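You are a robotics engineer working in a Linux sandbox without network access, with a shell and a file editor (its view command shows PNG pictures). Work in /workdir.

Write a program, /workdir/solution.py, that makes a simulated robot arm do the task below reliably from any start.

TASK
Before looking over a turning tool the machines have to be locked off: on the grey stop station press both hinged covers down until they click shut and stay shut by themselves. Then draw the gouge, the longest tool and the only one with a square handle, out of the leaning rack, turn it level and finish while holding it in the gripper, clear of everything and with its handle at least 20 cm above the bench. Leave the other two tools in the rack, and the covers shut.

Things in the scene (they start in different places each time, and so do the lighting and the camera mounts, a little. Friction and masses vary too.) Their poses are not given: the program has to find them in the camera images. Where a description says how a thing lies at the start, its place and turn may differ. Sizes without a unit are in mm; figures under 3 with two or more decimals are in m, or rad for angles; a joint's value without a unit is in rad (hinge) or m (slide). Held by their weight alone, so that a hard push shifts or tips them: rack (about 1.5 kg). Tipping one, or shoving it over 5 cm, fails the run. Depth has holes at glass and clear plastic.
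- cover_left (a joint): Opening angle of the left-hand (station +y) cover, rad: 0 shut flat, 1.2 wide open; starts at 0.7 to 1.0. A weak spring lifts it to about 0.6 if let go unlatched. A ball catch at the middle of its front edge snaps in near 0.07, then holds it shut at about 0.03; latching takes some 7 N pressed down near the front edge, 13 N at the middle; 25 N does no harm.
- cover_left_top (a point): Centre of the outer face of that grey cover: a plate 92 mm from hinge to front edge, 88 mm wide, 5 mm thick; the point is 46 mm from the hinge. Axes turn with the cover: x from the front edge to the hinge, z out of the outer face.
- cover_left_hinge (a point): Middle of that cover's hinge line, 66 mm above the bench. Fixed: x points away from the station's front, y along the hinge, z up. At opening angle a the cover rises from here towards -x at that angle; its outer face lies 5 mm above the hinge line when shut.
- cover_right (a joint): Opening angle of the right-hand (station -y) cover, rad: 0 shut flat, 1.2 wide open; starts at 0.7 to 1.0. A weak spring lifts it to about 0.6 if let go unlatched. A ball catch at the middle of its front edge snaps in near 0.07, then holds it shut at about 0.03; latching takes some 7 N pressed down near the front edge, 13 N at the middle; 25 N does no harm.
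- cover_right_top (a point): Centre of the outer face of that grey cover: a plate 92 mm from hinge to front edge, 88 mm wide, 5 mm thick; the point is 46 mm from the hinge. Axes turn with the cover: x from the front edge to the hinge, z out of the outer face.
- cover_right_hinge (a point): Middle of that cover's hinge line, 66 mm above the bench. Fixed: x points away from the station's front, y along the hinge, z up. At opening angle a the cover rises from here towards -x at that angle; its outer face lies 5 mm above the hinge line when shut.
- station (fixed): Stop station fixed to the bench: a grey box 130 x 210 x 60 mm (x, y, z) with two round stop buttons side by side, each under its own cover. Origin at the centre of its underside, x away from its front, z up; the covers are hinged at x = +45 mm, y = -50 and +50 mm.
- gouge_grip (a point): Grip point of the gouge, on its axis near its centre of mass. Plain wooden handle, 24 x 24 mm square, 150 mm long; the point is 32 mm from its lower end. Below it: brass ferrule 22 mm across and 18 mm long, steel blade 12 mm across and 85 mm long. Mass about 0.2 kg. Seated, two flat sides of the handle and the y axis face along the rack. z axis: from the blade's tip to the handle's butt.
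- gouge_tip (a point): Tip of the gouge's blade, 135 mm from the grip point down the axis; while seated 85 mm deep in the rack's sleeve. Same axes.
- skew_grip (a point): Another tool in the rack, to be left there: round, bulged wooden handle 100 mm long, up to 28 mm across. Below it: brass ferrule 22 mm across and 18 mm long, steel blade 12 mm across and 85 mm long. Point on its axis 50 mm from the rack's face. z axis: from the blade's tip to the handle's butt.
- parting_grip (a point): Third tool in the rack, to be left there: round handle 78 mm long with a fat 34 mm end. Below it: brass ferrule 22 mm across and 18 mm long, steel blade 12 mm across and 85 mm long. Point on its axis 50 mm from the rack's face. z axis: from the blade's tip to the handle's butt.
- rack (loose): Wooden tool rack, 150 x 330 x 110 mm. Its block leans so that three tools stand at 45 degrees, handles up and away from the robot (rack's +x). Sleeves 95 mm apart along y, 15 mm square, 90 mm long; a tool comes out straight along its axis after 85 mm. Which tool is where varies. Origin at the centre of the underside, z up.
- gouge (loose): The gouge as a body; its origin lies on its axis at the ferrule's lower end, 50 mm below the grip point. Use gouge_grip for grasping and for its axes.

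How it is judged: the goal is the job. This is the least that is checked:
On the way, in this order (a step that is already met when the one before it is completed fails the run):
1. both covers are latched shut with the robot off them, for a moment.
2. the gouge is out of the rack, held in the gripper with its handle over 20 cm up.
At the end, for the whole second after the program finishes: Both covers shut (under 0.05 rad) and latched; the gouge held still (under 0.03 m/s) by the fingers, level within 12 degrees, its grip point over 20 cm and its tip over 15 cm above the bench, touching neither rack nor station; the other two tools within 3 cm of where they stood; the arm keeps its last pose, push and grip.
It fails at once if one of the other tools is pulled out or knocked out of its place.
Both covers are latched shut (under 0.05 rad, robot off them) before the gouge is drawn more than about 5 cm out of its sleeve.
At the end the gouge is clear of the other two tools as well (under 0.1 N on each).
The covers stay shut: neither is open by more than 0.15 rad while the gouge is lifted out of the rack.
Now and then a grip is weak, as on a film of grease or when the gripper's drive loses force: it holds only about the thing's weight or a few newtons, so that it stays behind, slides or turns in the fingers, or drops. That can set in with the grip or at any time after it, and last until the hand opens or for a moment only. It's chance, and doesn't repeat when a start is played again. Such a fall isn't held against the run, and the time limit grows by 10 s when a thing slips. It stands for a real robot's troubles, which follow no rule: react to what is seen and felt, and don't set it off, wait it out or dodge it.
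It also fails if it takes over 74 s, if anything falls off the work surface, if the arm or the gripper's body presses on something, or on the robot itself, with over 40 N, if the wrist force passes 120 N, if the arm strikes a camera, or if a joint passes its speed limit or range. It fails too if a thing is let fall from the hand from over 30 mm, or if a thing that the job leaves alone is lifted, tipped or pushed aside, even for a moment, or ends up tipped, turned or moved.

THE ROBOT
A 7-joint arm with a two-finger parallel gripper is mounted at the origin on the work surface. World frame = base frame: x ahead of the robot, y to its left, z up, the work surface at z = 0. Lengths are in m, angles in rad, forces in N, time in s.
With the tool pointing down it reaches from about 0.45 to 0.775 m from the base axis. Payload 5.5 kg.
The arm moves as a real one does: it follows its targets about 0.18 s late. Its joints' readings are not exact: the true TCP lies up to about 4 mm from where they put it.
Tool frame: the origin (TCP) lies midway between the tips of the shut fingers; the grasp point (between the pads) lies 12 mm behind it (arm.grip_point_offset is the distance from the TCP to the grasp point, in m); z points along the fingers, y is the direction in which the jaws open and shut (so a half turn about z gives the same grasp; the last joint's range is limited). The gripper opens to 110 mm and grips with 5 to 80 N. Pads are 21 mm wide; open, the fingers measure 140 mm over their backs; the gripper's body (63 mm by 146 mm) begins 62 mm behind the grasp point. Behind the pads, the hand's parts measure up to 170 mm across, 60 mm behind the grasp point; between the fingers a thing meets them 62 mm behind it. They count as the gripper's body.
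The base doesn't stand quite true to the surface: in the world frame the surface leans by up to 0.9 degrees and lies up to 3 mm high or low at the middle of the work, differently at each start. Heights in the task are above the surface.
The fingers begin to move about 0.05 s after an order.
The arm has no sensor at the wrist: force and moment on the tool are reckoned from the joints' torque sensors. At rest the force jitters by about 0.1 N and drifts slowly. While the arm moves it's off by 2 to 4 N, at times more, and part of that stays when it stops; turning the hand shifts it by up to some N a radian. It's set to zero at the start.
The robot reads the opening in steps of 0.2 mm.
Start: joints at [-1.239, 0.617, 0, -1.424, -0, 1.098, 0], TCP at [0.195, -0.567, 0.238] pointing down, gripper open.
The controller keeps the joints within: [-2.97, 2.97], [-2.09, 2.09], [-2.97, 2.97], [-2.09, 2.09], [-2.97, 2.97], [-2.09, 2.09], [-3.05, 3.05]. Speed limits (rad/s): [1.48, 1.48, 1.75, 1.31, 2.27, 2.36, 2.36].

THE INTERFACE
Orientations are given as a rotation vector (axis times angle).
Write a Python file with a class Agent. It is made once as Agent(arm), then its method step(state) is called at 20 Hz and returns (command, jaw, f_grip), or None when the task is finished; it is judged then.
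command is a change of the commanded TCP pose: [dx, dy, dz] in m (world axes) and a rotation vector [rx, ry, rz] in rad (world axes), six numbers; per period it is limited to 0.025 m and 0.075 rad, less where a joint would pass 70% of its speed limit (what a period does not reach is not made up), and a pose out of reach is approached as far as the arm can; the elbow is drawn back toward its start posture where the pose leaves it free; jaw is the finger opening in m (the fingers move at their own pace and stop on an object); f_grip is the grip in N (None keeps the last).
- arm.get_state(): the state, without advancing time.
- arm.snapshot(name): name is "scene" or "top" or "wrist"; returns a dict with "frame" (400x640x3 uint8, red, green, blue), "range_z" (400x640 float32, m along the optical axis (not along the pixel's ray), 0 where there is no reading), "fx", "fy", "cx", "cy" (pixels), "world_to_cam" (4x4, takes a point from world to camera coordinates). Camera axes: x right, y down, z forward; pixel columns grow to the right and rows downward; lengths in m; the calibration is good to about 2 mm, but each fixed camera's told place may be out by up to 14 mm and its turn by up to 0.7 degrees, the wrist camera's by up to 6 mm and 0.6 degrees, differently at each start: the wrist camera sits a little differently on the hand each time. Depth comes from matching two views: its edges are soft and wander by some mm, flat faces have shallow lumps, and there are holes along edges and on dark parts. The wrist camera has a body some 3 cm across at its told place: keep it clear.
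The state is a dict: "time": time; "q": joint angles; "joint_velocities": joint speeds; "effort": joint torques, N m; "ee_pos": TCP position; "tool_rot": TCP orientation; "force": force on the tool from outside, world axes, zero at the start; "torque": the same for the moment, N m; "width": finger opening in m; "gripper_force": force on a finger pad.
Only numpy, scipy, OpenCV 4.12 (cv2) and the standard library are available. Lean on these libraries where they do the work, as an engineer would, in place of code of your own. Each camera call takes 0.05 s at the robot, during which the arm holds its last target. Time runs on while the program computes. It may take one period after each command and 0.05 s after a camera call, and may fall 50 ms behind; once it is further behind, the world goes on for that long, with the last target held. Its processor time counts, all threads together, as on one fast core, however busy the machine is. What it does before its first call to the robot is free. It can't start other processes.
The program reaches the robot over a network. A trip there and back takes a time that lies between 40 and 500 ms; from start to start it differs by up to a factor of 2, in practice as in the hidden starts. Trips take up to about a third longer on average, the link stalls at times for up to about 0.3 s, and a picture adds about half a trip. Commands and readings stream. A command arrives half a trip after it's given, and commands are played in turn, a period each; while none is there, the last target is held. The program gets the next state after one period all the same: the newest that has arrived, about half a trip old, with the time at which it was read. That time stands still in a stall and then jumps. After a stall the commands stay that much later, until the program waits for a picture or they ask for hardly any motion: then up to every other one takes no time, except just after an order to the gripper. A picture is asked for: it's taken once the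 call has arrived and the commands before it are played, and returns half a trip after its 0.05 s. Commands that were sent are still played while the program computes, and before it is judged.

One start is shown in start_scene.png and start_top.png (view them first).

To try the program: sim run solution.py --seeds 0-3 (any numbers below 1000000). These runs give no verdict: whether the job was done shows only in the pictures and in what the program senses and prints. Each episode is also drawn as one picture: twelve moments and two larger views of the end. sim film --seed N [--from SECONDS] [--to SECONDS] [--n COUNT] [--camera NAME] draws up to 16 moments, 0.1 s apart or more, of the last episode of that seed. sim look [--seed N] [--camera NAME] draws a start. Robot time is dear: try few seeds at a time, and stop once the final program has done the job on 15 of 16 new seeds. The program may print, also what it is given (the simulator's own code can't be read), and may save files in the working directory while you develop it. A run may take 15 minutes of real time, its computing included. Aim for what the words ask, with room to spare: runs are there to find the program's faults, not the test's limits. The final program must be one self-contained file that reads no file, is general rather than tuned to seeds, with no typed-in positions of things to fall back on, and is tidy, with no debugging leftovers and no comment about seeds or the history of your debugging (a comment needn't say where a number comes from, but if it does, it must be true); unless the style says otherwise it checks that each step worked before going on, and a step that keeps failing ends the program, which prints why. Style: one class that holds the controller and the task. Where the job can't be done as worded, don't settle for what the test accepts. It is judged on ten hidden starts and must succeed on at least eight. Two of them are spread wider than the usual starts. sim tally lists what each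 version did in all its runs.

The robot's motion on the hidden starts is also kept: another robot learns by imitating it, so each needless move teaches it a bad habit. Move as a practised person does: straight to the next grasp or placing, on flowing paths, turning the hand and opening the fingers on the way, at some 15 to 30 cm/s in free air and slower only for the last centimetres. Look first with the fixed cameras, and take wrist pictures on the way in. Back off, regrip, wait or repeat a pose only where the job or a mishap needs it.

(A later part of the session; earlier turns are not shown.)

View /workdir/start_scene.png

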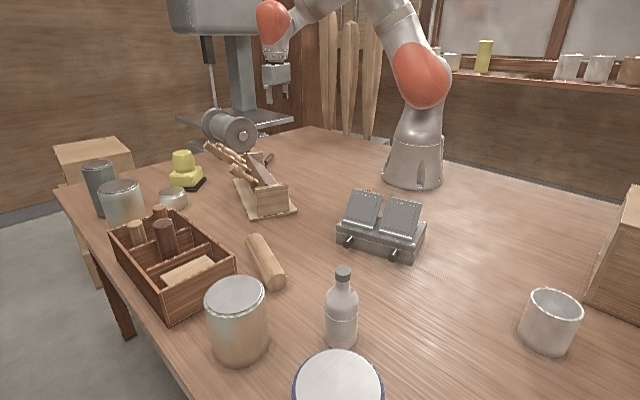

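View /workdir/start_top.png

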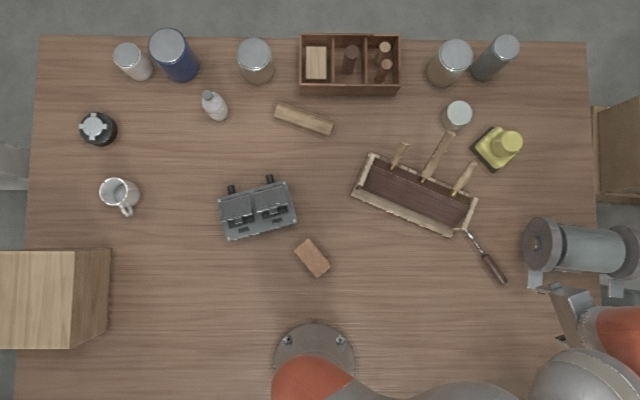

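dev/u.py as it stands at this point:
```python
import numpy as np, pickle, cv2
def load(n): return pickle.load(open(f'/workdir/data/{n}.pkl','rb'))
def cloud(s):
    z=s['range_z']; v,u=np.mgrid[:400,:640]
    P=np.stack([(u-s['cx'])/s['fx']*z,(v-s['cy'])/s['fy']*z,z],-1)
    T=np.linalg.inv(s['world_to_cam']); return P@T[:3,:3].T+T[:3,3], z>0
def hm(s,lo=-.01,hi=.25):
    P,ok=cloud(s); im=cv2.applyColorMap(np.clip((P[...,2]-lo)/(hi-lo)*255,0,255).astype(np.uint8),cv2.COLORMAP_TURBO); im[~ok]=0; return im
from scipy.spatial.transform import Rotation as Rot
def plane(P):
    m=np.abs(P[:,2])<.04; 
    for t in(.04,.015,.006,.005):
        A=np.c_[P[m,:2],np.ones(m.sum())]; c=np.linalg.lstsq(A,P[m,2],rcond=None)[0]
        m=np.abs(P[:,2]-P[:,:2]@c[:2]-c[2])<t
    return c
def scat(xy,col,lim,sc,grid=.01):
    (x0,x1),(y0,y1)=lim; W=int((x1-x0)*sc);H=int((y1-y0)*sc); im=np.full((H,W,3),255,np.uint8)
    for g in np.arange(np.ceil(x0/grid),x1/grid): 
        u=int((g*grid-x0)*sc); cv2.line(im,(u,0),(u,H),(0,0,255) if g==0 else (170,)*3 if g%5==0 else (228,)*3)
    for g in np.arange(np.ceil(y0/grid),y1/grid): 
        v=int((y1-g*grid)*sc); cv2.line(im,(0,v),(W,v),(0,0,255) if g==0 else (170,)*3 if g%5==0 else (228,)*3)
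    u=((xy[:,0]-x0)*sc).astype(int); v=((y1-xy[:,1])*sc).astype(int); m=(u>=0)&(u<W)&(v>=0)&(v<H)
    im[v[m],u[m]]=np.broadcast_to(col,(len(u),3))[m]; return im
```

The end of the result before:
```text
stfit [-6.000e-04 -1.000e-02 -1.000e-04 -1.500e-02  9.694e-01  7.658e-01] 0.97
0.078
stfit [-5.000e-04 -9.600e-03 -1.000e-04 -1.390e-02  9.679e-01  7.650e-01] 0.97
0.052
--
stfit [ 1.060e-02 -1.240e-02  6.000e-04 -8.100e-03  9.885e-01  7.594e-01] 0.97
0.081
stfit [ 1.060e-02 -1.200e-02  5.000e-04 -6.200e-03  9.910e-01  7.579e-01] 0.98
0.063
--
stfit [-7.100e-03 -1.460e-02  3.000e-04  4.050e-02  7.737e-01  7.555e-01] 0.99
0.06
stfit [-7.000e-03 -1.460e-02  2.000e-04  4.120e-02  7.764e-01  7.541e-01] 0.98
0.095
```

```bash
cd /workdir; export OPENBLAS_NUM_THREADS=1; cat dev/core.py dev/hook.py > dev/try.py; sim run dev/try.py --seeds 13-14 | tee dev/out.txt
cat > dev/lg.py <<'E'
from u import *
import sys
d=load(sys.argv[1]); t0,t1=float(sys.argv[2]),float(sys.argv[3]); k=int(sys.argv[4])
print([(s[0],round(s[2]['time'],2)) for s in d['shots']])
for st,T,j in d['log'][::k]:
    if t0<=st['time']<=t1: print('%.2f'%st['time'],(T[:3,3]*1000).round(1),(st['ee_pos']*1000).round(1),st['force'].round(1),st['torque'].round(2),'%.3f %.4f %.1f'%(j,st['width'],st['gripper_force']),st['q'][[2,3,5]].round(2))
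E
cd dev; python3 lg.py $(grep -m1 'log r' out.txt | awk '{print $2}') 5 30 2
```

```text
seed 13: ran (20.36 s, 0.54 s of it while the program computed)
  peaks (forces smoothed over 0.04 s; joint_speed as a share of its limit): {'wrist_N': 114.38, 'joint_speed': 0.52}
  printed:
    cal [-0.0005 -0.0025 -0.004 ]
    station [0.47 0.29] 21 0.023 rack [ 0.602 -0.117] -1 0.025 [np.int64(4), np.int64(117), np.int64(0)]
    stfit [-2.110e-02 -1.520e-02 -3.000e-04 -1.370e-02  8.474e-01  7.747e-01] 0.98
    flat z 0.07131549664782183 latched 0.07365175932012102
    rfit [-0.0099  0.0019  0.0171] 0.0009
    gfit 1.0 0.1192
    log r325733
seed 14: ran (19.46 s, 0.89 s of it while the program computed)
  peaks (forces smoothed over 0.04 s; joint_speed as a share of its limit): {'wrist_N': 83.88, 'joint_speed': 0.53}
  printed:
    cal [ 0.0022 -0.0012 -0.0021]
    station [0.55  0.227] 6 0.037 rack [ 0.456 -0.26 ] 3 0.035 [np.int64(0), np.int64(8), np.int64(104)]
    stfit [-0.0033 -0.0175  0.     -0.0128  0.9863  0.7866] 0.97
    flat z 0.06729687932861055 latched 0.06963489625053287
    rfit [-0.002   0.0026 -0.0123] 0.0009
    gfit 1.0 0.119
    log r322324
seed 13 drawn, picture: /workdir/pics/film_13_13.png
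seed 14 drawn, picture: /workdir/pics/film_13_14.png
2 run
[('wrist', 0.12), ('top', 0.28), ('wrist', 4.63), ('wrist', 11.9), ('scene', 12.05), ('wrist', 14.81), ('wrist', 16.13), ('top', 16.29), ('scene', 16.45), ('wrist', 18.72), ('top', 18.86), ('scene', 19.02)]
5.03 [475.3 280.  153.7] [493.8 296.9 200.5] [ 3.7 -1.2  2.1] [ 0.05 -0.16 -0.39] 0.085 0.0851 0.0 [ 0.33 -1.54  1.01]
5.12 [469.2 274.3 138. ] [489.8 293.2 189.7] [ 4.2 -1.6  2.4] [ 0.06 -0.19 -0.47] 0.085 0.0851 0.0 [ 0.32 -1.56  0.98]
5.23 [464.1 270.8 128.7] [483.  287.  172.2] [ 2.8 -1.7  0.8] [ 0.01 -0.08 -0.41] 0.085 0.0851 0.0 [ 0.3  -1.6   0.93]
5.33 [457.1 268.2 122.5] [476.3 280.8 155.1] [ 2.6 -2.   0.9] [ 0.06 -0.22 -0.38] 0.085 0.0851 0.0 [ 0.29 -1.64  0.88]
5.43 [451.  266.  115.4] [470.2 275.5 140.9] [ 3.2 -2.  -0.3] [-0.   -0.14 -0.41] 0.085 0.0851 0.0 [ 0.27 -1.67  0.84]
5.53 [445.6 264.  107.5] [464.  271.7 131. ] [ 4.4 -1.9  0.5] [ 0.02 -0.14 -0.45] 0.085 0.0851 0.0 [ 0.26 -1.7   0.81]
5.63 [441.3 262.4  99. ] [457.7 268.8 123.2] [ 3.9 -1.9  2.2] [ 0.11 -0.22 -0.5 ] 0.085 0.0851 0.5 [ 0.25 -1.72  0.79]
5.72 [437.9 261.2  90. ] [452.3 266.7 116.3] [ 4.8 -1.6  3.2] [ 0.09 -0.18 -0.5 ] 0.085 0.0851 0.9 [ 0.24 -1.74  0.76]
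5.83 [436.4 260.7  84.2] [446.5 264.5 107.7] [ 3.9 -1.4  3.7] [ 0.07 -0.1  -0.47] 0.085 0.0851 1.0 [ 0.23 -1.76  0.74]
5.93 [436.1 260.6  82.9] [442.1 262.9  99.3] [ 2.4 -0.7  3.7] [ 0.06  0.02 -0.27] 0.085 0.0851 1.1 [ 0.21 -1.78  0.71]
6.03 [436.1 260.6  82.9] [439.1 261.8  91.9] [ 2.5 -0.5  3.3] [ 0.17 -0.05 -0.33] 0.085 0.0851 1.1 [ 0.21 -1.79  0.69]
6.13 [436.1 260.6  82.9] [437.3 261.1  86.3] [4.1 0.8 2.4] [ 0.32 -0.34 -0.27] 0.085 0.0851 1.1 [ 0.2  -1.8   0.68]
6.22 [436.1 260.6  82.9] [436.6 260.9  84.3] [4.4 1.  3.4] [ 0.34 -0.54 -0.23] 0.085 0.0851 1.1 [ 0.19 -1.8   0.67]
6.33 [436.1 260.6  82.6] [436.4 260.8  83.4] [4.6 1.  3.8] [ 0.35 -0.57 -0.21] 0.085 0.0851 1.1 [ 0.18 -1.8   0.67]
6.43 [436.1 260.6  82. ] [436.3 260.7  83.1] [4.7 1.1 3.9] [ 0.35 -0.58 -0.22] 0.085 0.0851 1.1 [ 0.18 -1.8   0.67]
6.53 [436.1 260.6  81.4] [436.3 260.7  83. ] [4.6 0.8 4. ] [ 0.34 -0.53 -0.24] 0.085 0.0851 1.1 [ 0.17 -1.8   0.66]
6.63 [436.1 260.6  80.8] [436.2 260.7  82.6] [3.8 0.7 3.9] [ 0.29 -0.37 -0.22] 0.085 0.0851 1.1 [ 0.16 -1.8   0.66]
6.73 [436.1 260.6  80.2] [436.2 260.7  82.1] [2.9 0.4 3.9] [ 0.22 -0.17 -0.23] 0.085 0.0851 1.2 [ 0.16 -1.8   0.66]
6.78 [436.1 260.6  79.6] [436.1 260.7  81.8] [2.2 0.2 4.1] [ 0.2  -0.07 -0.23] 0.085 0.0851 1.2 [ 0.16 -1.8   0.66]
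6.93 [436.1 260.6  79. ] [436.  260.6  80.9] [ 0.9 -0.3  4.9] [ 0.14  0.19 -0.21] 0.085 0.0851 1.6 [ 0.15 -1.8   0.66]
7.03 [436.1 260.6  78.4] [436.  260.6  80.5] [ 0.2 -1.1  7.5] [ 0.12  0.39 -0.22] 0.085 0.0851 2.6 [ 0.14 -1.8   0.66]
7.13 [436.1 260.6  77.8] [436.  260.6  80.2] [-0.8 -1.5 11.1] [ 0.05  0.7  -0.23] 0.085 0.0851 4.4 [ 0.14 -1.8   0.66]
7.23 [436.1 260.6  77.2] [435.9 260.6  79.8] [-2.4 -2.3 16.4] [-0.14  1.1  -0.27] 0.085 0.0851 7.0 [ 0.14 -1.8   0.66]
7.33 [436.1 260.6  76.6] [435.9 260.6  79.4] [-5.  -4.  26.9] [-0.29  1.75 -0.25] 0.085 0.0851 11.9 [ 0.13 -1.8   0.66]
7.43 [436.1 260.6  76. ] [435.8 260.5  78.8] [-5.8 -3.6 24.4] [-0.6   1.75 -0.28] 0.085 0.0851 10.8 [ 0.13 -1.8   0.65]
7.53 [436.1 260.6  75.4] [435.7 260.5  78.2] [-6.2 -3.8 21.6] [-0.6   1.84 -0.28] 0.085 0.0851 9.3 [ 0.13 -1.8   0.65]
7.63 [436.1 260.6  74.8] [435.6 260.5  77.5] [-7.  -4.1 23.1] [-0.63  2.06 -0.33] 0.085 0.0851 9.9 [ 0.12 -1.8   0.65]
7.73 [436.1 260.6  74.2] [435.7 260.5  76.8] [-4.5 -3.  15.8] [-0.4   1.53 -0.35] 0.085 0.0851 6.7 [ 0.12 -1.8   0.65]
7.83 [436.1 260.6  73.6] [435.8 260.5  76.2] [-1.6 -2.1 10.3] [-0.21  0.87 -0.28] 0.085 0.0851 4.0 [ 0.11 -1.8   0.65]
7.93 [436.1 260.6  73. ] [435.9 260.5  75.6] [-0.8 -2.   8.5] [-0.15  0.67 -0.27] 0.085 0.0851 3.2 [ 0.11 -1.8   0.65]
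8.03 [436.1 260.6  72.4] [435.9 260.5  74.9] [-0.4 -2.   7.6] [-0.11  0.57 -0.26] 0.085 0.0851 2.9 [ 0.11 -1.8   0.65]
8.13 [436.1 260.6  71.8] [435.9 260.5  74.3] [ 1.  -1.6  5.5] [-0.11  0.21 -0.35] 0.085 0.0851 1.7 [ 0.1  -1.8   0.64]
8.23 [436.1 260.6  71.2] [436.  260.5  73.7] [ 1.4 -1.5  4.7] [-0.03  0.14 -0.29] 0.085 0.0851 1.4 [ 0.1  -1.8   0.64]
8.32 [436.1 260.6  70.6] [436.  260.5  73.2] [ 2.4 -1.1  3.7] [ 0.   -0.06 -0.28] 0.085 0.0851 0.9 [ 0.1  -1.8   0.64]
8.43 [436.1 260.6  70. ] [436.  260.5  72.5] [ 1.9 -1.5  4.6] [-0.04  0.13 -0.32] 0.085 0.0851 1.3 [ 0.09 -1.8   0.64]
8.53 [436.1 260.6  69.4] [436.  260.5  71.9] [ 1.9 -1.7  4.7] [-0.06  0.15 -0.33] 0.085 0.0851 1.4 [ 0.09 -1.8   0.64]
8.63 [436.1 260.6  68.8] [436.  260.5  71.3] [ 2.  -1.7  4.8] [-0.05  0.13 -0.34] 0.085 0.0851 1.4 [ 0.09 -1.8   0.64]
8.73 [436.1 260.6  68.2] [436.  260.5  70.8] [-0.7 -4.1 18.6] [ 0.14  0.97 -0.21] 0.085 0.0851 8.3 [ 0.08 -1.8   0.64]
8.83 [436.1 260.6  67.9] [436.  260.6  70.5] [-5.1 -7.7 37.4] [0.33 2.16 0.05] 0.085 0.0851 17.7 [ 0.08 -1.8   0.64]
8.93 [436.1 260.6  67.9] [436.  260.6  70.3] [-10.2 -11.1  59.3] [0.05 3.38 0.11] 0.085 0.0851 28.7 [ 0.08 -1.8   0.64]
9.03 [436.1 260.6  67.9] [436.1 260.6  70.1] [-15.5 -14.4  82. ] [-0.5   4.55  0.09] 0.085 0.0851 40.1 [ 0.08 -1.8   0.63]
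9.13 [436.1 260.6  67.9] [436.1 260.7  69.9] [-20.3 -17.1 101.2] [-1.02  5.52  0.09] 0.085 0.0851 49.6 [ 0.07 -1.8   0.63]
9.23 [436.2 260.5  70.8] [436.1 260.7  69.9] [-22.3 -18.3 108.4] [-1.24  5.92  0.08] 0.085 0.0851 53.3 [ 0.07 -1.8   0.63]
9.32 [436.3 260.3  76.7] [436.1 260.7  69.8] [-23.  -18.7 110.6] [-1.32  6.06  0.07] 0.085 0.0851 54.4 [ 0.07 -1.8   0.63]
9.43 [437.  259.   89.6] [436.1 260.7  69.8] [-23.3 -19.  111.6] [-1.36  6.11  0.07] 0.085 0.0851 54.9 [ 0.07 -1.8   0.63]
9.53 [439.5 254.7 109.6] [436.1 260.6  70.2] [-16.1 -14.7  75.9] [-0.57  4.65  0.08] 0.085 0.0851 37.1 [ 0.06 -1.8   0.63]
9.63 [444.9 245.4 134. ] [436.1 260.5  71.9] [ 4.2 -0.7  0.8] [ 0.15 -0.22 -0.4 ] 0.085 0.0851 0.3 [ 0.06 -1.8   0.64]
9.72 [452.7 232.  157. ] [436.3 260.   77.5] [ 4.7 -1.4 -0. ] [ 0.04 -0.18 -0.46] 0.085 0.0851 0.0 [ 0.06 -1.8   0.65]
9.83 [462.1 215.7 177.5] [437.4 258.3  90.7] [ 4.2 -1.3 -0.3] [ 0.09 -0.16 -0.53] 0.085 0.0851 0.0 [ 0.06 -1.8   0.67]
9.93 [472.8 197.3 195.4] [440.3 253.7 109.2] [ 4.3 -0.8  0.4] [ 0.1  -0.14 -0.5 ] 0.085 0.0851 0.0 [ 0.06 -1.8   0.71]
10.03 [484.3 177.5 211.1] [445.7 245.1 131.2] [ 3.1 -0.8  0.3] [ 0.05  0.01 -0.44] 0.085 0.0851 0.0 [ 0.06 -1.8   0.74]
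10.13 [496.4 156.5 224.8] [453.2 232.6 153.2] [ 3.  -1.4  0.6] [ 0.04 -0.   -0.44] 0.085 0.0851 0.0 [ 0.05 -1.8   0.78]
10.23 [509.  134.8 236.8] [462.2 217.2 173.5] [ 3.3 -0.7  0.7] [ 0.03  0.02 -0.37] 0.085 0.0851 0.0 [ 0.04 -1.79  0.81]
10.33 [522.  112.5 247.1] [472.5 199.5 191.7] [ 1.8 -0.2 -0.2] [-0.02  0.18 -0.13] 0.085 0.0851 0.0 [ 0.03 -1.78  0.84]
10.43 [535.2  89.7 255.9] [483.8 180.1 207.7] [ 1.7 -1.9  1.1] [ 0.03 -0.01 -0.38] 0.085 0.0851 0.0 [ 0.02 -1.77  0.86]
10.53 [548.7  66.5 263.3] [495.7 159.5 221.8] [ 2.5 -2.1  1.1] [ 0.    0.08 -0.43] 0.085 0.0851 0.0 [ 0.01 -1.76  0.88]
10.63 [562.3  43.  269.3] [508.1 138.1 234.1] [ 3.5 -2.7 -0.3] [-0.02  0.27 -0.49] 0.085 0.0851 0.0 [-0.   -1.74  0.89]
10.73 [576.1  19.2 273.8] [521.  116.  244.7] [ 2.7 -0.8  0.3] [-0.02  0.2  -0.24] 0.085 0.0851 0.0 [-0.01 -1.73  0.9 ]
10.83 [590.   -4.7 276.7] [534.1  93.3 253.8] [ 2.6 -0.5  0.2] [-0.01  0.21 -0.16] 0.085 0.0851 0.0 [-0.03 -1.7   0.91]
10.88 [603.9 -28.8 277.8] [540.8  81.8 257.8] [ 3.4 -0.9  0.3] [-0.01  0.26 -0.25] 0.085 0.0851 0.0 [-0.03 -1.69  0.91]
11.03 [617.9 -52.8 276.7] [559.9  48.8 267.2] [ 2.3 -0.4  0.2] [-0.01  0.25 -0.17] 0.085 0.0851 0.0 [-0.05 -1.66  0.92]
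11.13 [631.7 -76.6 272.3] [574.8  23.2 272.4] [ 1.4 -1.   0.4] [ 0.    0.26 -0.16] 0.085 0.0851 0.0 [-0.05 -1.63  0.92]
11.23 [644.2 -98.2 263.5] [588.6  -0.6 275.4] [ 1.5 -1.   0.2] [-0.    0.32 -0.18] 0.085 0.0851 0.0 [-0.06 -1.6   0.92]
11.33 [ 652.3 -112.2  251. ] [602.6 -24.6 276.7] [ 2.1 -1.5  0.7] [ 0.01  0.36 -0.26] 0.085 0.0851 0.0 [-0.07 -1.56  0.91]
11.43 [ 655.4 -117.5  238.9] [616.5 -48.6 275.7] [ 1.9 -2.   0.7] [ 0.02  0.38 -0.29] 0.085 0.0851 0.0 [-0.07 -1.53  0.9 ]
11.53 [ 655.9 -118.3  233.1] [630.  -72.  271.4] [ 1.5 -2.3  1.3] [ 0.    0.3  -0.26] 0.085 0.0851 0.0 [-0.07 -1.5   0.89]
11.62 [ 655.6 -118.7  229.7] [640.8 -90.8 264. ] [ 2.3 -3.3  0.4] [-0.03  0.37 -0.28] 0.060 0.0851 0.0 [-0.07 -1.47  0.88]
12.31 [ 654.4 -119.6  223.7] [ 655.9 -118.4  231.1] [ 2.1 -2.5 -0. ] [ 0.08  0.48 -0.36] 0.060 0.0851 0.0 [-0.06 -1.46  0.81]
12.40 [ 651.9 -121.5  211. ] [ 655.9 -118.4  230.8] [ 2.2 -2.2  0.5] [ 0.1   0.44 -0.32] 0.060 0.0712 0.0 [-0.06 -1.46  0.81]
12.51 [ 649.7 -123.6  196.6] [ 655.4 -118.9  228.1] [ 2.4 -2.   1. ] [ 0.08  0.44 -0.3 ] 0.060 0.0611 0.0 [-0.05 -1.46  0.8 ]
12.61 [ 648.1 -125.4  182.1] [ 654.1 -120.   221.3] [ 2.8 -2.6  0.8] [ 0.1  0.5 -0.4] 0.060 0.0602 0.0 [-0.05 -1.47  0.78]
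12.71 [ 647.1 -127.   167.5] [ 652.1 -121.6  210.2] [ 2.3 -2.1  0.5] [ 0.09  0.45 -0.31] 0.060 0.0599 0.0 [-0.05 -1.48  0.76]
12.81 [ 646.9 -128.3  152.9] [ 650.2 -123.5  196.9] [ 1.3 -2.3  1.5] [ 0.08  0.24 -0.37] 0.060 0.0599 0.0 [-0.04 -1.5   0.73]
12.91 [ 647.7 -129.3  138.2] [ 648.6 -125.3  182.8] [ 1.3 -2.5  2.4] [ 0.07  0.09 -0.35] 0.060 0.0599 0.0 [-0.03 -1.51  0.71]
13.01 [ 649.5 -130.   123.8] [ 647.7 -126.9  168.3] [ 1.3 -1.2  2.3] [ 0.03  0.13 -0.14] 0.060 0.0599 0.0 [-0.03 -1.52  0.68]
13.11 [ 651.5 -130.1  113.9] [ 647.6 -128.2  153.8] [ 1.  -2.6  2. ] [ 0.07  0.17 -0.34] 0.060 0.0599 0.0 [-0.02 -1.52  0.66]
13.21 [ 652.3 -130.2  110.6] [ 648.3 -129.2  139.2] [ 1.  -2.8  1.2] [ 0.08  0.24 -0.38] 0.060 0.0599 0.0 [-0.02 -1.52  0.63]
13.31 [ 652.3 -130.2  110.6] [ 649.7 -129.8  126.1] [ 2.2 -2.8  0.7] [ 0.09  0.23 -0.41] 0.060 0.0599 0.0 [-0.01 -1.52  0.61]
13.41 [ 652.3 -130.2  110.6] [ 651.1 -130.   117.2] [ 2.5 -2.9 -0.4] [ 0.07  0.33 -0.39] 0.060 0.0599 0.0 [-0.01 -1.52  0.6 ]
13.51 [ 652.3 -130.2  110.6] [ 651.8 -130.1  112.9] [ 2.2 -2.6  0.6] [ 0.08  0.26 -0.36] 0.000 0.0599 0.0 [-0.01 -1.51  0.59]
13.51 [ 652.3 -130.2  110.6] [ 651.8 -130.1  112.9] [ 2.2 -2.6  0.6] [ 0.08  0.26 -0.36] 0.000 0.0599 0.0 [-0.01 -1.51  0.59]
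13.51 [ 652.3 -130.2  110.6] [ 651.8 -130.1  112.9] [ 2.2 -2.6  0.6] [ 0.08  0.26 -0.36] 0.000 0.0599 0.0 [-0.01 -1.51  0.59]
13.81 [ 652.3 -130.2  110.6] [ 652.3 -130.3  110.8] [ 0.7 -3.5  4.3] [-0.25  0.4  -0.3 ] 0.000 0.0237 50.0 [-0.   -1.51  0.59]
13.91 [ 652.3 -130.2  110.6] [ 652.3 -130.3  110.7] [ 0.4 -3.5  4.9] [-0.25  0.45 -0.3 ] 0.000 0.0237 50.0 [-0.   -1.51  0.59]
14.01 [ 652.3 -130.2  110.6] [ 652.3 -130.3  110.7] [ 0.2 -3.5  5.1] [-0.24  0.46 -0.31] 0.000 0.0237 50.0 [-0.   -1.51  0.59]
14.11 [ 652.3 -130.2  110.6] [ 652.3 -130.3  110.7] [ 0.3 -3.5  5.3] [-0.25  0.47 -0.3 ] 0.000 0.0237 50.0 [ 0.   -1.51  0.59]
14.21 [ 652.3 -130.2  110.6] [ 652.3 -130.3  110.7] [ 0.2 -3.5  5.3] [-0.24  0.47 -0.3 ] 0.000 0.0237 50.0 [ 0.   -1.51  0.59]
14.31 [ 652.3 -130.2  110.6] [ 652.3 -130.3  110.7] [ 0.2 -3.6  5.2] [-0.24  0.47 -0.3 ] 0.000 0.0237 50.0 [ 0.   -1.51  0.59]
14.41 [ 652.3 -130.2  110.6] [ 652.3 -130.3  110.7] [ 0.2 -3.5  5.2] [-0.23  0.47 -0.31] 0.000 0.0237 50.0 [ 0.   -1.51  0.59]
14.86 [ 654.8 -130.2  113. ] [ 652.3 -130.3  110.7] [ 0.3 -3.5  5.2] [-0.23  0.48 -0.3 ] 0.000 0.0237 50.0 [ 0.01 -1.51  0.59]
14.95 [ 662.  -130.2  119.7] [ 652.3 -130.3  110.7] [-0.4 -3.5  4.4] [-0.25  0.59 -0.31] 0.000 0.0237 50.0 [ 0.01 -1.51  0.59]
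15.06 [ 670.6 -130.3  127.8] [ 652.8 -130.2  111.2] [-3.5 -2.3 -2.5] [ 0.    1.2  -0.27] 0.000 0.0237 50.0 [ 0.01 -1.51  0.59]
15.16 [ 679.2 -130.3  135.8] [ 656.2 -130.2  114.3] [-1.4 -1.5 -2.3] [ 0.04  0.94 -0.24] 0.000 0.0237 50.0 [ 0.01 -1.5   0.61]
15.26 [ 687.8 -130.4  143.9] [ 662.6 -130.2  120.2] [ 1.1 -0.6 -2.3] [ 0.02  0.72 -0.07] 0.000 0.0237 50.0 [ 0.01 -1.47  0.63]
15.36 [ 696.4 -130.4  152. ] [ 670.5 -130.3  127.4] [ 1.5 -1.3 -2.2] [ 0.04  0.58 -0.2 ] 0.000 0.0237 50.0 [ 0.01 -1.44  0.65]
15.46 [ 705.  -130.4  160. ] [ 678.8 -130.3  135.2] [ 1.9 -1.6 -2.1] [ 0.05  0.53 -0.23] 0.000 0.0237 50.0 [ 0.01 -1.41  0.68]
15.56 [ 713.6 -130.5  168.1] [ 687.3 -130.4  143.2] [ 0.8 -2.3 -2.8] [ 0.08  0.61 -0.34] 0.000 0.0237 50.0 [ 0.01 -1.38  0.71]
15.66 [ 722.2 -130.5  176.2] [ 695.9 -130.4  151.2] [ 1.3 -2.3 -2.9] [ 0.07  0.64 -0.32] 0.000 0.0237 50.0 [ 0.01 -1.34  0.74]
15.76 [ 730.6 -130.6  184.1] [ 704.5 -130.5  159.3] [ 1.9 -1.2 -3.6] [ 0.03  0.74 -0.18] 0.000 0.0237 50.0 [ 0.   -1.31  0.77]
15.86 [ 735.2 -130.6  188.4] [ 713.1 -130.5  167.4] [ 2.3 -0.8 -2.4] [ 0.02  0.59 -0.14] 0.000 0.0237 50.0 [ 0.   -1.27  0.8 ]
15.95 [ 736.5 -130.6  190.6] [ 720.9 -130.6  174.7] [ 1.1 -1.  -2.5] [ 0.03  0.56 -0.15] 0.000 0.0237 50.0 [ 0.   -1.23  0.83]
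16.55 [ 737.7 -130.5  196.5] [ 736.  -130.6  189.1] [ 1.5 -2.4 -3.1] [ 0.07  0.67 -0.36] 0.000 0.0237 50.0 [ 0.   -1.16  0.88]
16.65 [ 736.8 -129.8  207.6] [ 736.1 -130.6  189.5] [ 1.7 -2.3 -3.5] [ 0.07  0.69 -0.34] 0.000 0.0237 50.0 [ 0.   -1.16  0.88]
16.74 [ 732.4 -128.6  217. ] [ 736.5 -130.6  191.7] [ 1.8 -2.4 -4.4] [ 0.06  0.71 -0.33] 0.000 0.0237 50.0 [ 0.   -1.15  0.89]
16.85 [ 725.9 -127.3  224.7] [ 736.9 -130.3  198.7] [ 1.7 -1.7 -3.8] [ 0.04  0.66 -0.25] 0.000 0.0237 50.0 [ 0.   -1.12  0.94]
16.95 [ 717.5 -125.6  231.7] [ 735.5 -129.6  207.5] [ 3.9 -2.3 -2.3] [ 0.03  0.5  -0.29] 0.000 0.0237 50.0 [-0.   -1.07  1.02]
17.05 [ 706.6 -123.6  238.5] [ 731.7 -128.5  215.7] [ 4.  -2.4 -3.3] [ 0.03  0.48 -0.36] 0.000 0.0237 50.0 [-0.01 -1.01  1.11]
17.15 [ 692.  -121.   245.6] [ 725.6 -127.2  223.1] [ 3.6 -1.7 -2.7] [ 0.    0.24 -0.24] 0.000 0.0237 50.0 [-0.01 -0.94  1.21]
17.25 [ 674.  -117.9  252.6] [ 717.3 -125.6  230.2] [ 2.9 -0.7 -2.1] [-0.01  0.03 -0.11] 0.000 0.0237 50.0 [-0.02 -0.87  1.33]
17.35 [ 651.  -114.1  259.8] [ 706.  -123.6  237.1] [ 3.6 -1.1 -1.1] [-0.03 -0.32 -0.15] 0.000 0.0237 50.0 [-0.02 -0.81  1.44]
17.45 [ 626.  -109.9  266.1] [ 691.4 -121.   244.1] [ 4.6 -1.6 -0.6] [-0.06 -0.64 -0.2 ] 0.000 0.0237 50.0 [-0.03 -0.75  1.56]
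17.55 [ 605.4 -106.6  270.6] [ 672.9 -117.8  250.9] [ 5.4 -2.4 -0.5] [-0.11 -0.9  -0.31] 0.000 0.0237 50.0 [-0.03 -0.72  1.66]
17.65 [ 587.9 -103.7  274. ] [ 650.7 -114.   257.8] [ 5.  -2.3 -1.4] [-0.13 -0.89 -0.33] 0.000 0.0237 50.0 [-0.04 -0.72  1.74]
17.75 [ 571.6 -101.1  276.8] [ 628.4 -110.3  264.1] [ 5.3 -3.3 -1.5] [-0.18 -1.04 -0.42] 0.000 0.0237 50.0 [-0.04 -0.76  1.78]
17.85 [558.8 -99.  278.9] [ 609.9 -107.2  268.9] [ 2.4 -2.1 -1.2] [-0.14 -0.99 -0.29] 0.000 0.0237 50.0 [-0.04 -0.81  1.8 ]
17.95 [553.7 -98.2 279.6] [ 594.9 -104.8  272.2] [ 4.1 -2.3 -0.7] [-0.18 -1.32 -0.31] 0.000 0.0237 50.0 [-0.05 -0.87  1.8 ]
18.05 [551.4 -97.8 280. ] [ 579.7 -102.3  275.2] [ 3.5 -2.  -0.6] [-0.13 -1.27 -0.25] 0.000 0.0237 50.0 [-0.05 -0.93  1.79]
18.06 [551.4 -97.8 280. ] [ 578.5 -102.2  275.4] [ 3.7 -1.7 -0.2] [-0.12 -1.31 -0.22] 0.000 0.0237 50.0 [-0.05 -0.93  1.79]
18.25 [551.4 -97.8 280. ] [558.4 -98.9 279. ] [ 2.9 -2.5 -1.3] [-0.2  -1.17 -0.35] 0.000 0.0237 50.0 [-0.05 -1.02  1.76]
18.34 [551.4 -97.8 280. ] [554.2 -98.3 279.6] [ 3.8 -1.3 -1.6] [-0.12 -1.19 -0.21] 0.000 0.0237 50.0 [-0.05 -1.04  1.75]
18.45 [551.4 -97.8 280. ] [552.3 -98.  279.9] [ 4.  -1.8 -2. ] [-0.15 -1.19 -0.25] 0.000 0.0237 50.0 [-0.05 -1.04  1.75]
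18.55 [551.4 -97.8 280. ] [551.7 -97.9 279.9] [ 4.3 -2.  -1.9] [-0.16 -1.22 -0.27] 0.000 0.0237 50.0 [-0.04 -1.05  1.75]
```

```bash
cd /workdir/dev; export OPENBLAS_NUM_THREADS=1; python3 lg.py r322324 6 9.3 2 | cut -c1-90; cat > v5.py <<'E'
from u import *
import sys
d=load(sys.argv[1]); sh=d['shots']; ids=[int(i) for i in sys.argv[2:]]
cv2.imwrite('../pics/a.png',np.vstack([np.hstack([sh[i][1]['frame'][...,::-1] for i in ids]),np.hstack([hm(sh[i][1],-.01,.35) for i in ids])]))
E
python3 v5.py r325733 6 9 11
```

View /workdir/pics/a.png

View /workdir/pics/film_13_14.png

```text
[('wrist', 0.5), ('top', 0.62), ('wrist', 4.72), ('wrist', 11.49), ('scene', 11.62), ('wri
6.08 [526.9 207.   78.9] [532.4 207.7  93.6] [ 0.4 -0.9  3.4] [-0.1   0.19  0.09] 0.085 0.
6.17 [526.9 207.   78.9] [529.4 207.3  86. ] [ 2.3 -0.   1.4] [-0.05 -0.2   0.13] 0.085 0.
6.28 [526.9 207.   78.9] [528.  207.2  81.7] [2.5 0.8 1.6] [-0.04 -0.36  0.1 ] 0.085 0.085
6.38 [526.9 207.   78.9] [527.4 207.1  79.9] [2.6 0.4 2.1] [-0.03 -0.39  0.06] 0.085 0.085
6.47 [526.9 207.   78.6] [527.3 207.1  79.3] [2.6 0.5 2.2] [-0.03 -0.38  0.06] 0.085 0.085
6.58 [526.9 207.   78. ] [527.2 207.1  79.1] [2.7 0.4 2.2] [-0.02 -0.37  0.06] 0.085 0.085
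6.67 [526.9 207.   77.4] [527.2 207.1  78.9] [2.4 0.5 2.5] [-0.05 -0.31  0.08] 0.085 0.085
6.78 [526.9 207.   76.8] [527.1 207.1  78.5] [1.7 0.5 2.6] [-0.07 -0.18  0.08] 0.085 0.085
6.87 [526.9 207.   76.2] [527.1 207.1  78. ] [0.8 0.3 3.2] [-0.1  -0.01  0.07] 0.085 0.085
6.97 [526.9 207.   75.6] [527.  207.1  77.5] [-1.  -0.2  7.9] [-0.28  0.31  0.05] 0.085 0.
7.08 [526.9 207.   75. ] [527.  207.1  77. ] [-3.5 -1.  15. ] [-0.42  0.85  0.05] 0.085 0.
7.17 [526.9 207.   74.4] [527.  207.1  76.5] [-6.4 -1.9 24.9] [-0.82  1.48  0.02] 0.085 0.
7.28 [526.9 207.   73.8] [526.9 207.1  76. ] [-6.9 -2.2 22.1] [-0.5   1.63  0.04] 0.085 0.
7.38 [526.9 207.   73.2] [526.8 207.1  75.4] [-8.6 -2.8 24.2] [-0.25  2.01  0.03] 0.085 0.
7.47 [526.9 207.   72.6] [526.7 207.   74.6] [-7.8 -1.8 17.9] [-0.51  1.76  0.03] 0.085 0.
7.58 [526.9 207.   72. ] [526.6 207.   73.9] [-6.4 -1.1  9.9] [-0.3  1.4 -0. ] 0.085 0.085
7.62 [526.9 207.   71.4] [526.6 207.   73.5] [-7.2 -1.2  9.8] [-0.28  1.48 -0.03] 0.085 0.
7.78 [526.9 207.   70.8] [526.7 207.   72.6] [-3.9 -0.9  5.1] [0.01 0.88 0.09] 0.085 0.085
7.88 [526.9 207.   70.2] [526.7 207.   72.1] [-4.5 -0.8  5.1] [-0.18  0.87 -0.1 ] 0.085 0.
7.97 [526.9 207.   69.6] [526.7 207.   71.6] [-2.9 -0.6  3.6] [-0.1   0.64 -0.02] 0.085 0.
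8.07 [526.9 207.   69. ] [526.8 207.   71. ] [-1.6 -0.3  2.4] [-0.03  0.42  0.03] 0.085 0.
8.18 [526.9 207.   68.4] [526.8 207.   70.4] [-2.1 -0.2  3.2] [-0.04  0.5   0.04] 0.085 0.
8.27 [526.9 207.   67.8] [526.8 207.   69.8] [-1.7 -0.1  1.9] [-0.07  0.39 -0.02] 0.085 0.
8.38 [526.9 207.   67.2] [526.8 207.   69.2] [-2.5 -0.1  3. ] [-0.11  0.46 -0.02] 0.085 0.
8.47 [526.9 207.   66.6] [526.8 207.   68.6] [-2.5  0.   3.1] [-0.13  0.45 -0.01] 0.085 0.
8.57 [526.9 207.   66. ] [526.8 207.   68. ] [-3.3  0.   8.1] [-0.43  0.61 -0.06] 0.085 0.
8.68 [526.9 207.   65.4] [526.8 207.   67.7] [-8.6 -0.7 27. ] [-1.5   1.54 -0.32] 0.085 0.
8.74 [526.9 207.   65.4] [526.9 207.   67.6] [-11.4  -1.1  37.5] [-2.1   2.05 -0.46] 0.085
8.88 [526.9 207.   65.4] [526.9 207.1  67.3] [-19.4  -3.6  63.5] [-2.72  3.57 -0.47] 0.085
8.97 [526.9 207.   65.4] [526.9 207.1  67.2] [-23.1  -5.   74.8] [-2.96  4.27 -0.47] 0.085
9.07 [526.9 207.   65.4] [526.9 207.1  67.2] [-24.4  -5.5  78.7] [-3.06  4.55 -0.48] 0.085
9.18 [526.9 206.9  71.2] [526.9 207.1  67.2] [-24.8  -5.7  80. ] [-3.11  4.64 -0.47] 0.085
9.28 [526.9 206.3  79.5] [526.9 207.1  67.2] [-24.7  -5.7  79.8] [-3.1   4.63 -0.48] 0.085
```

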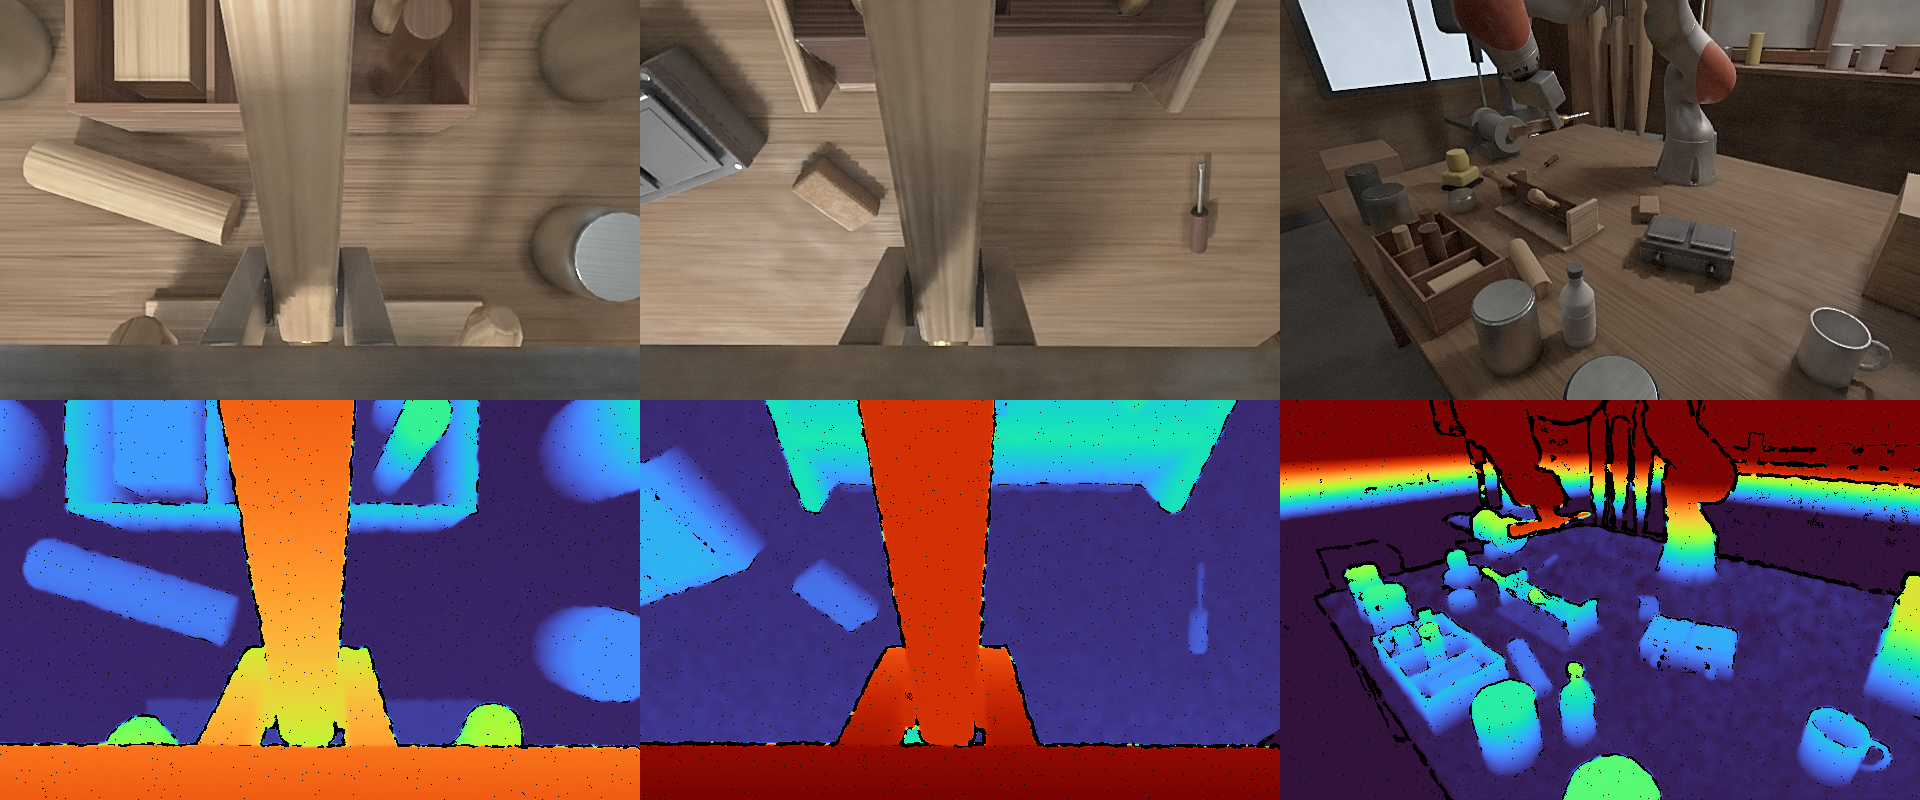

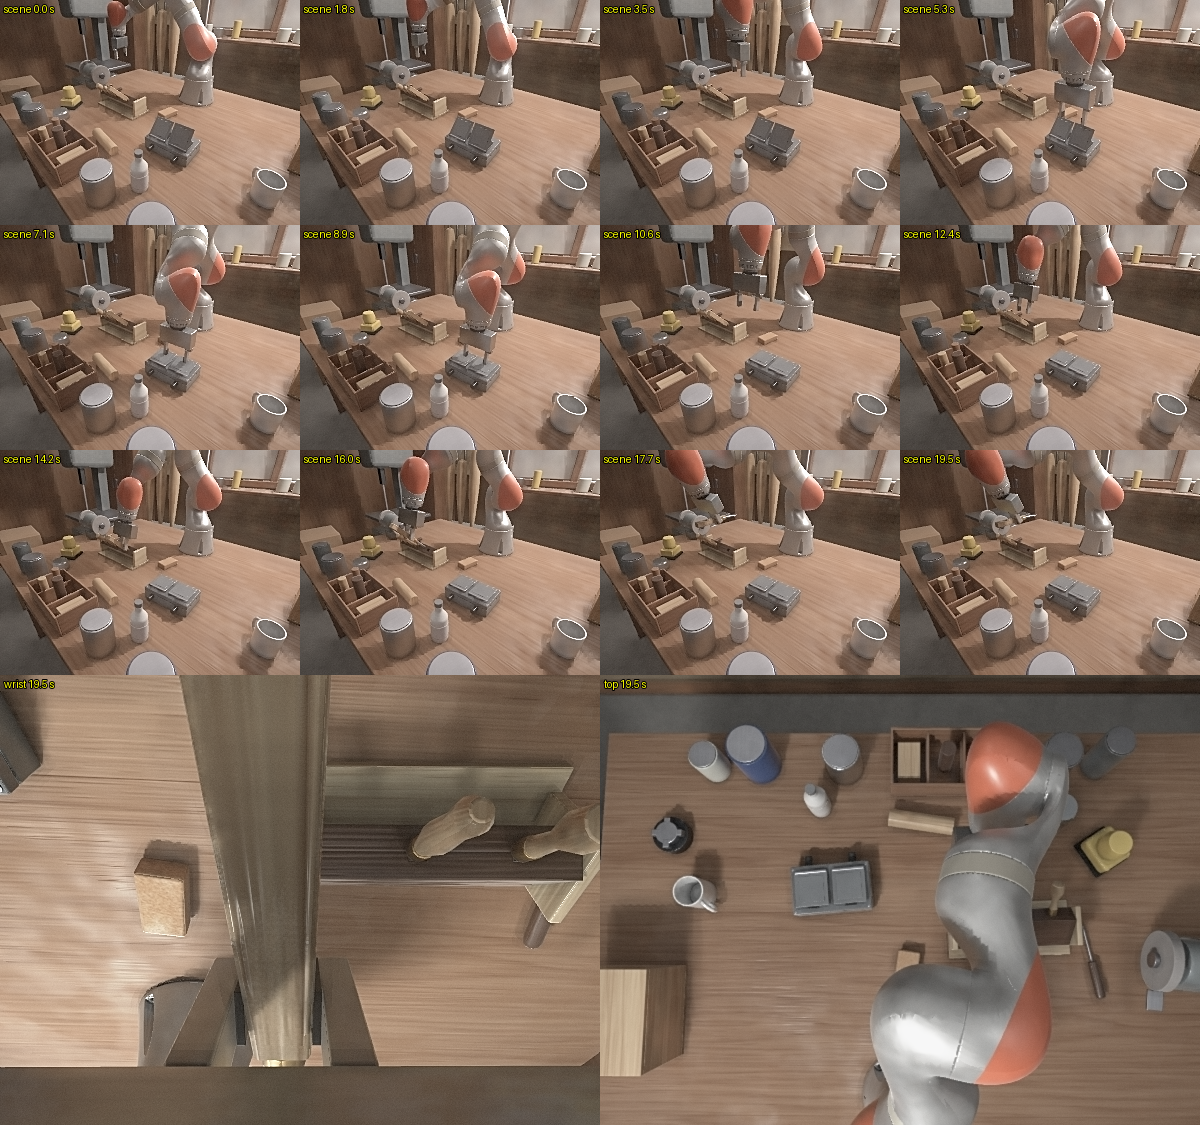

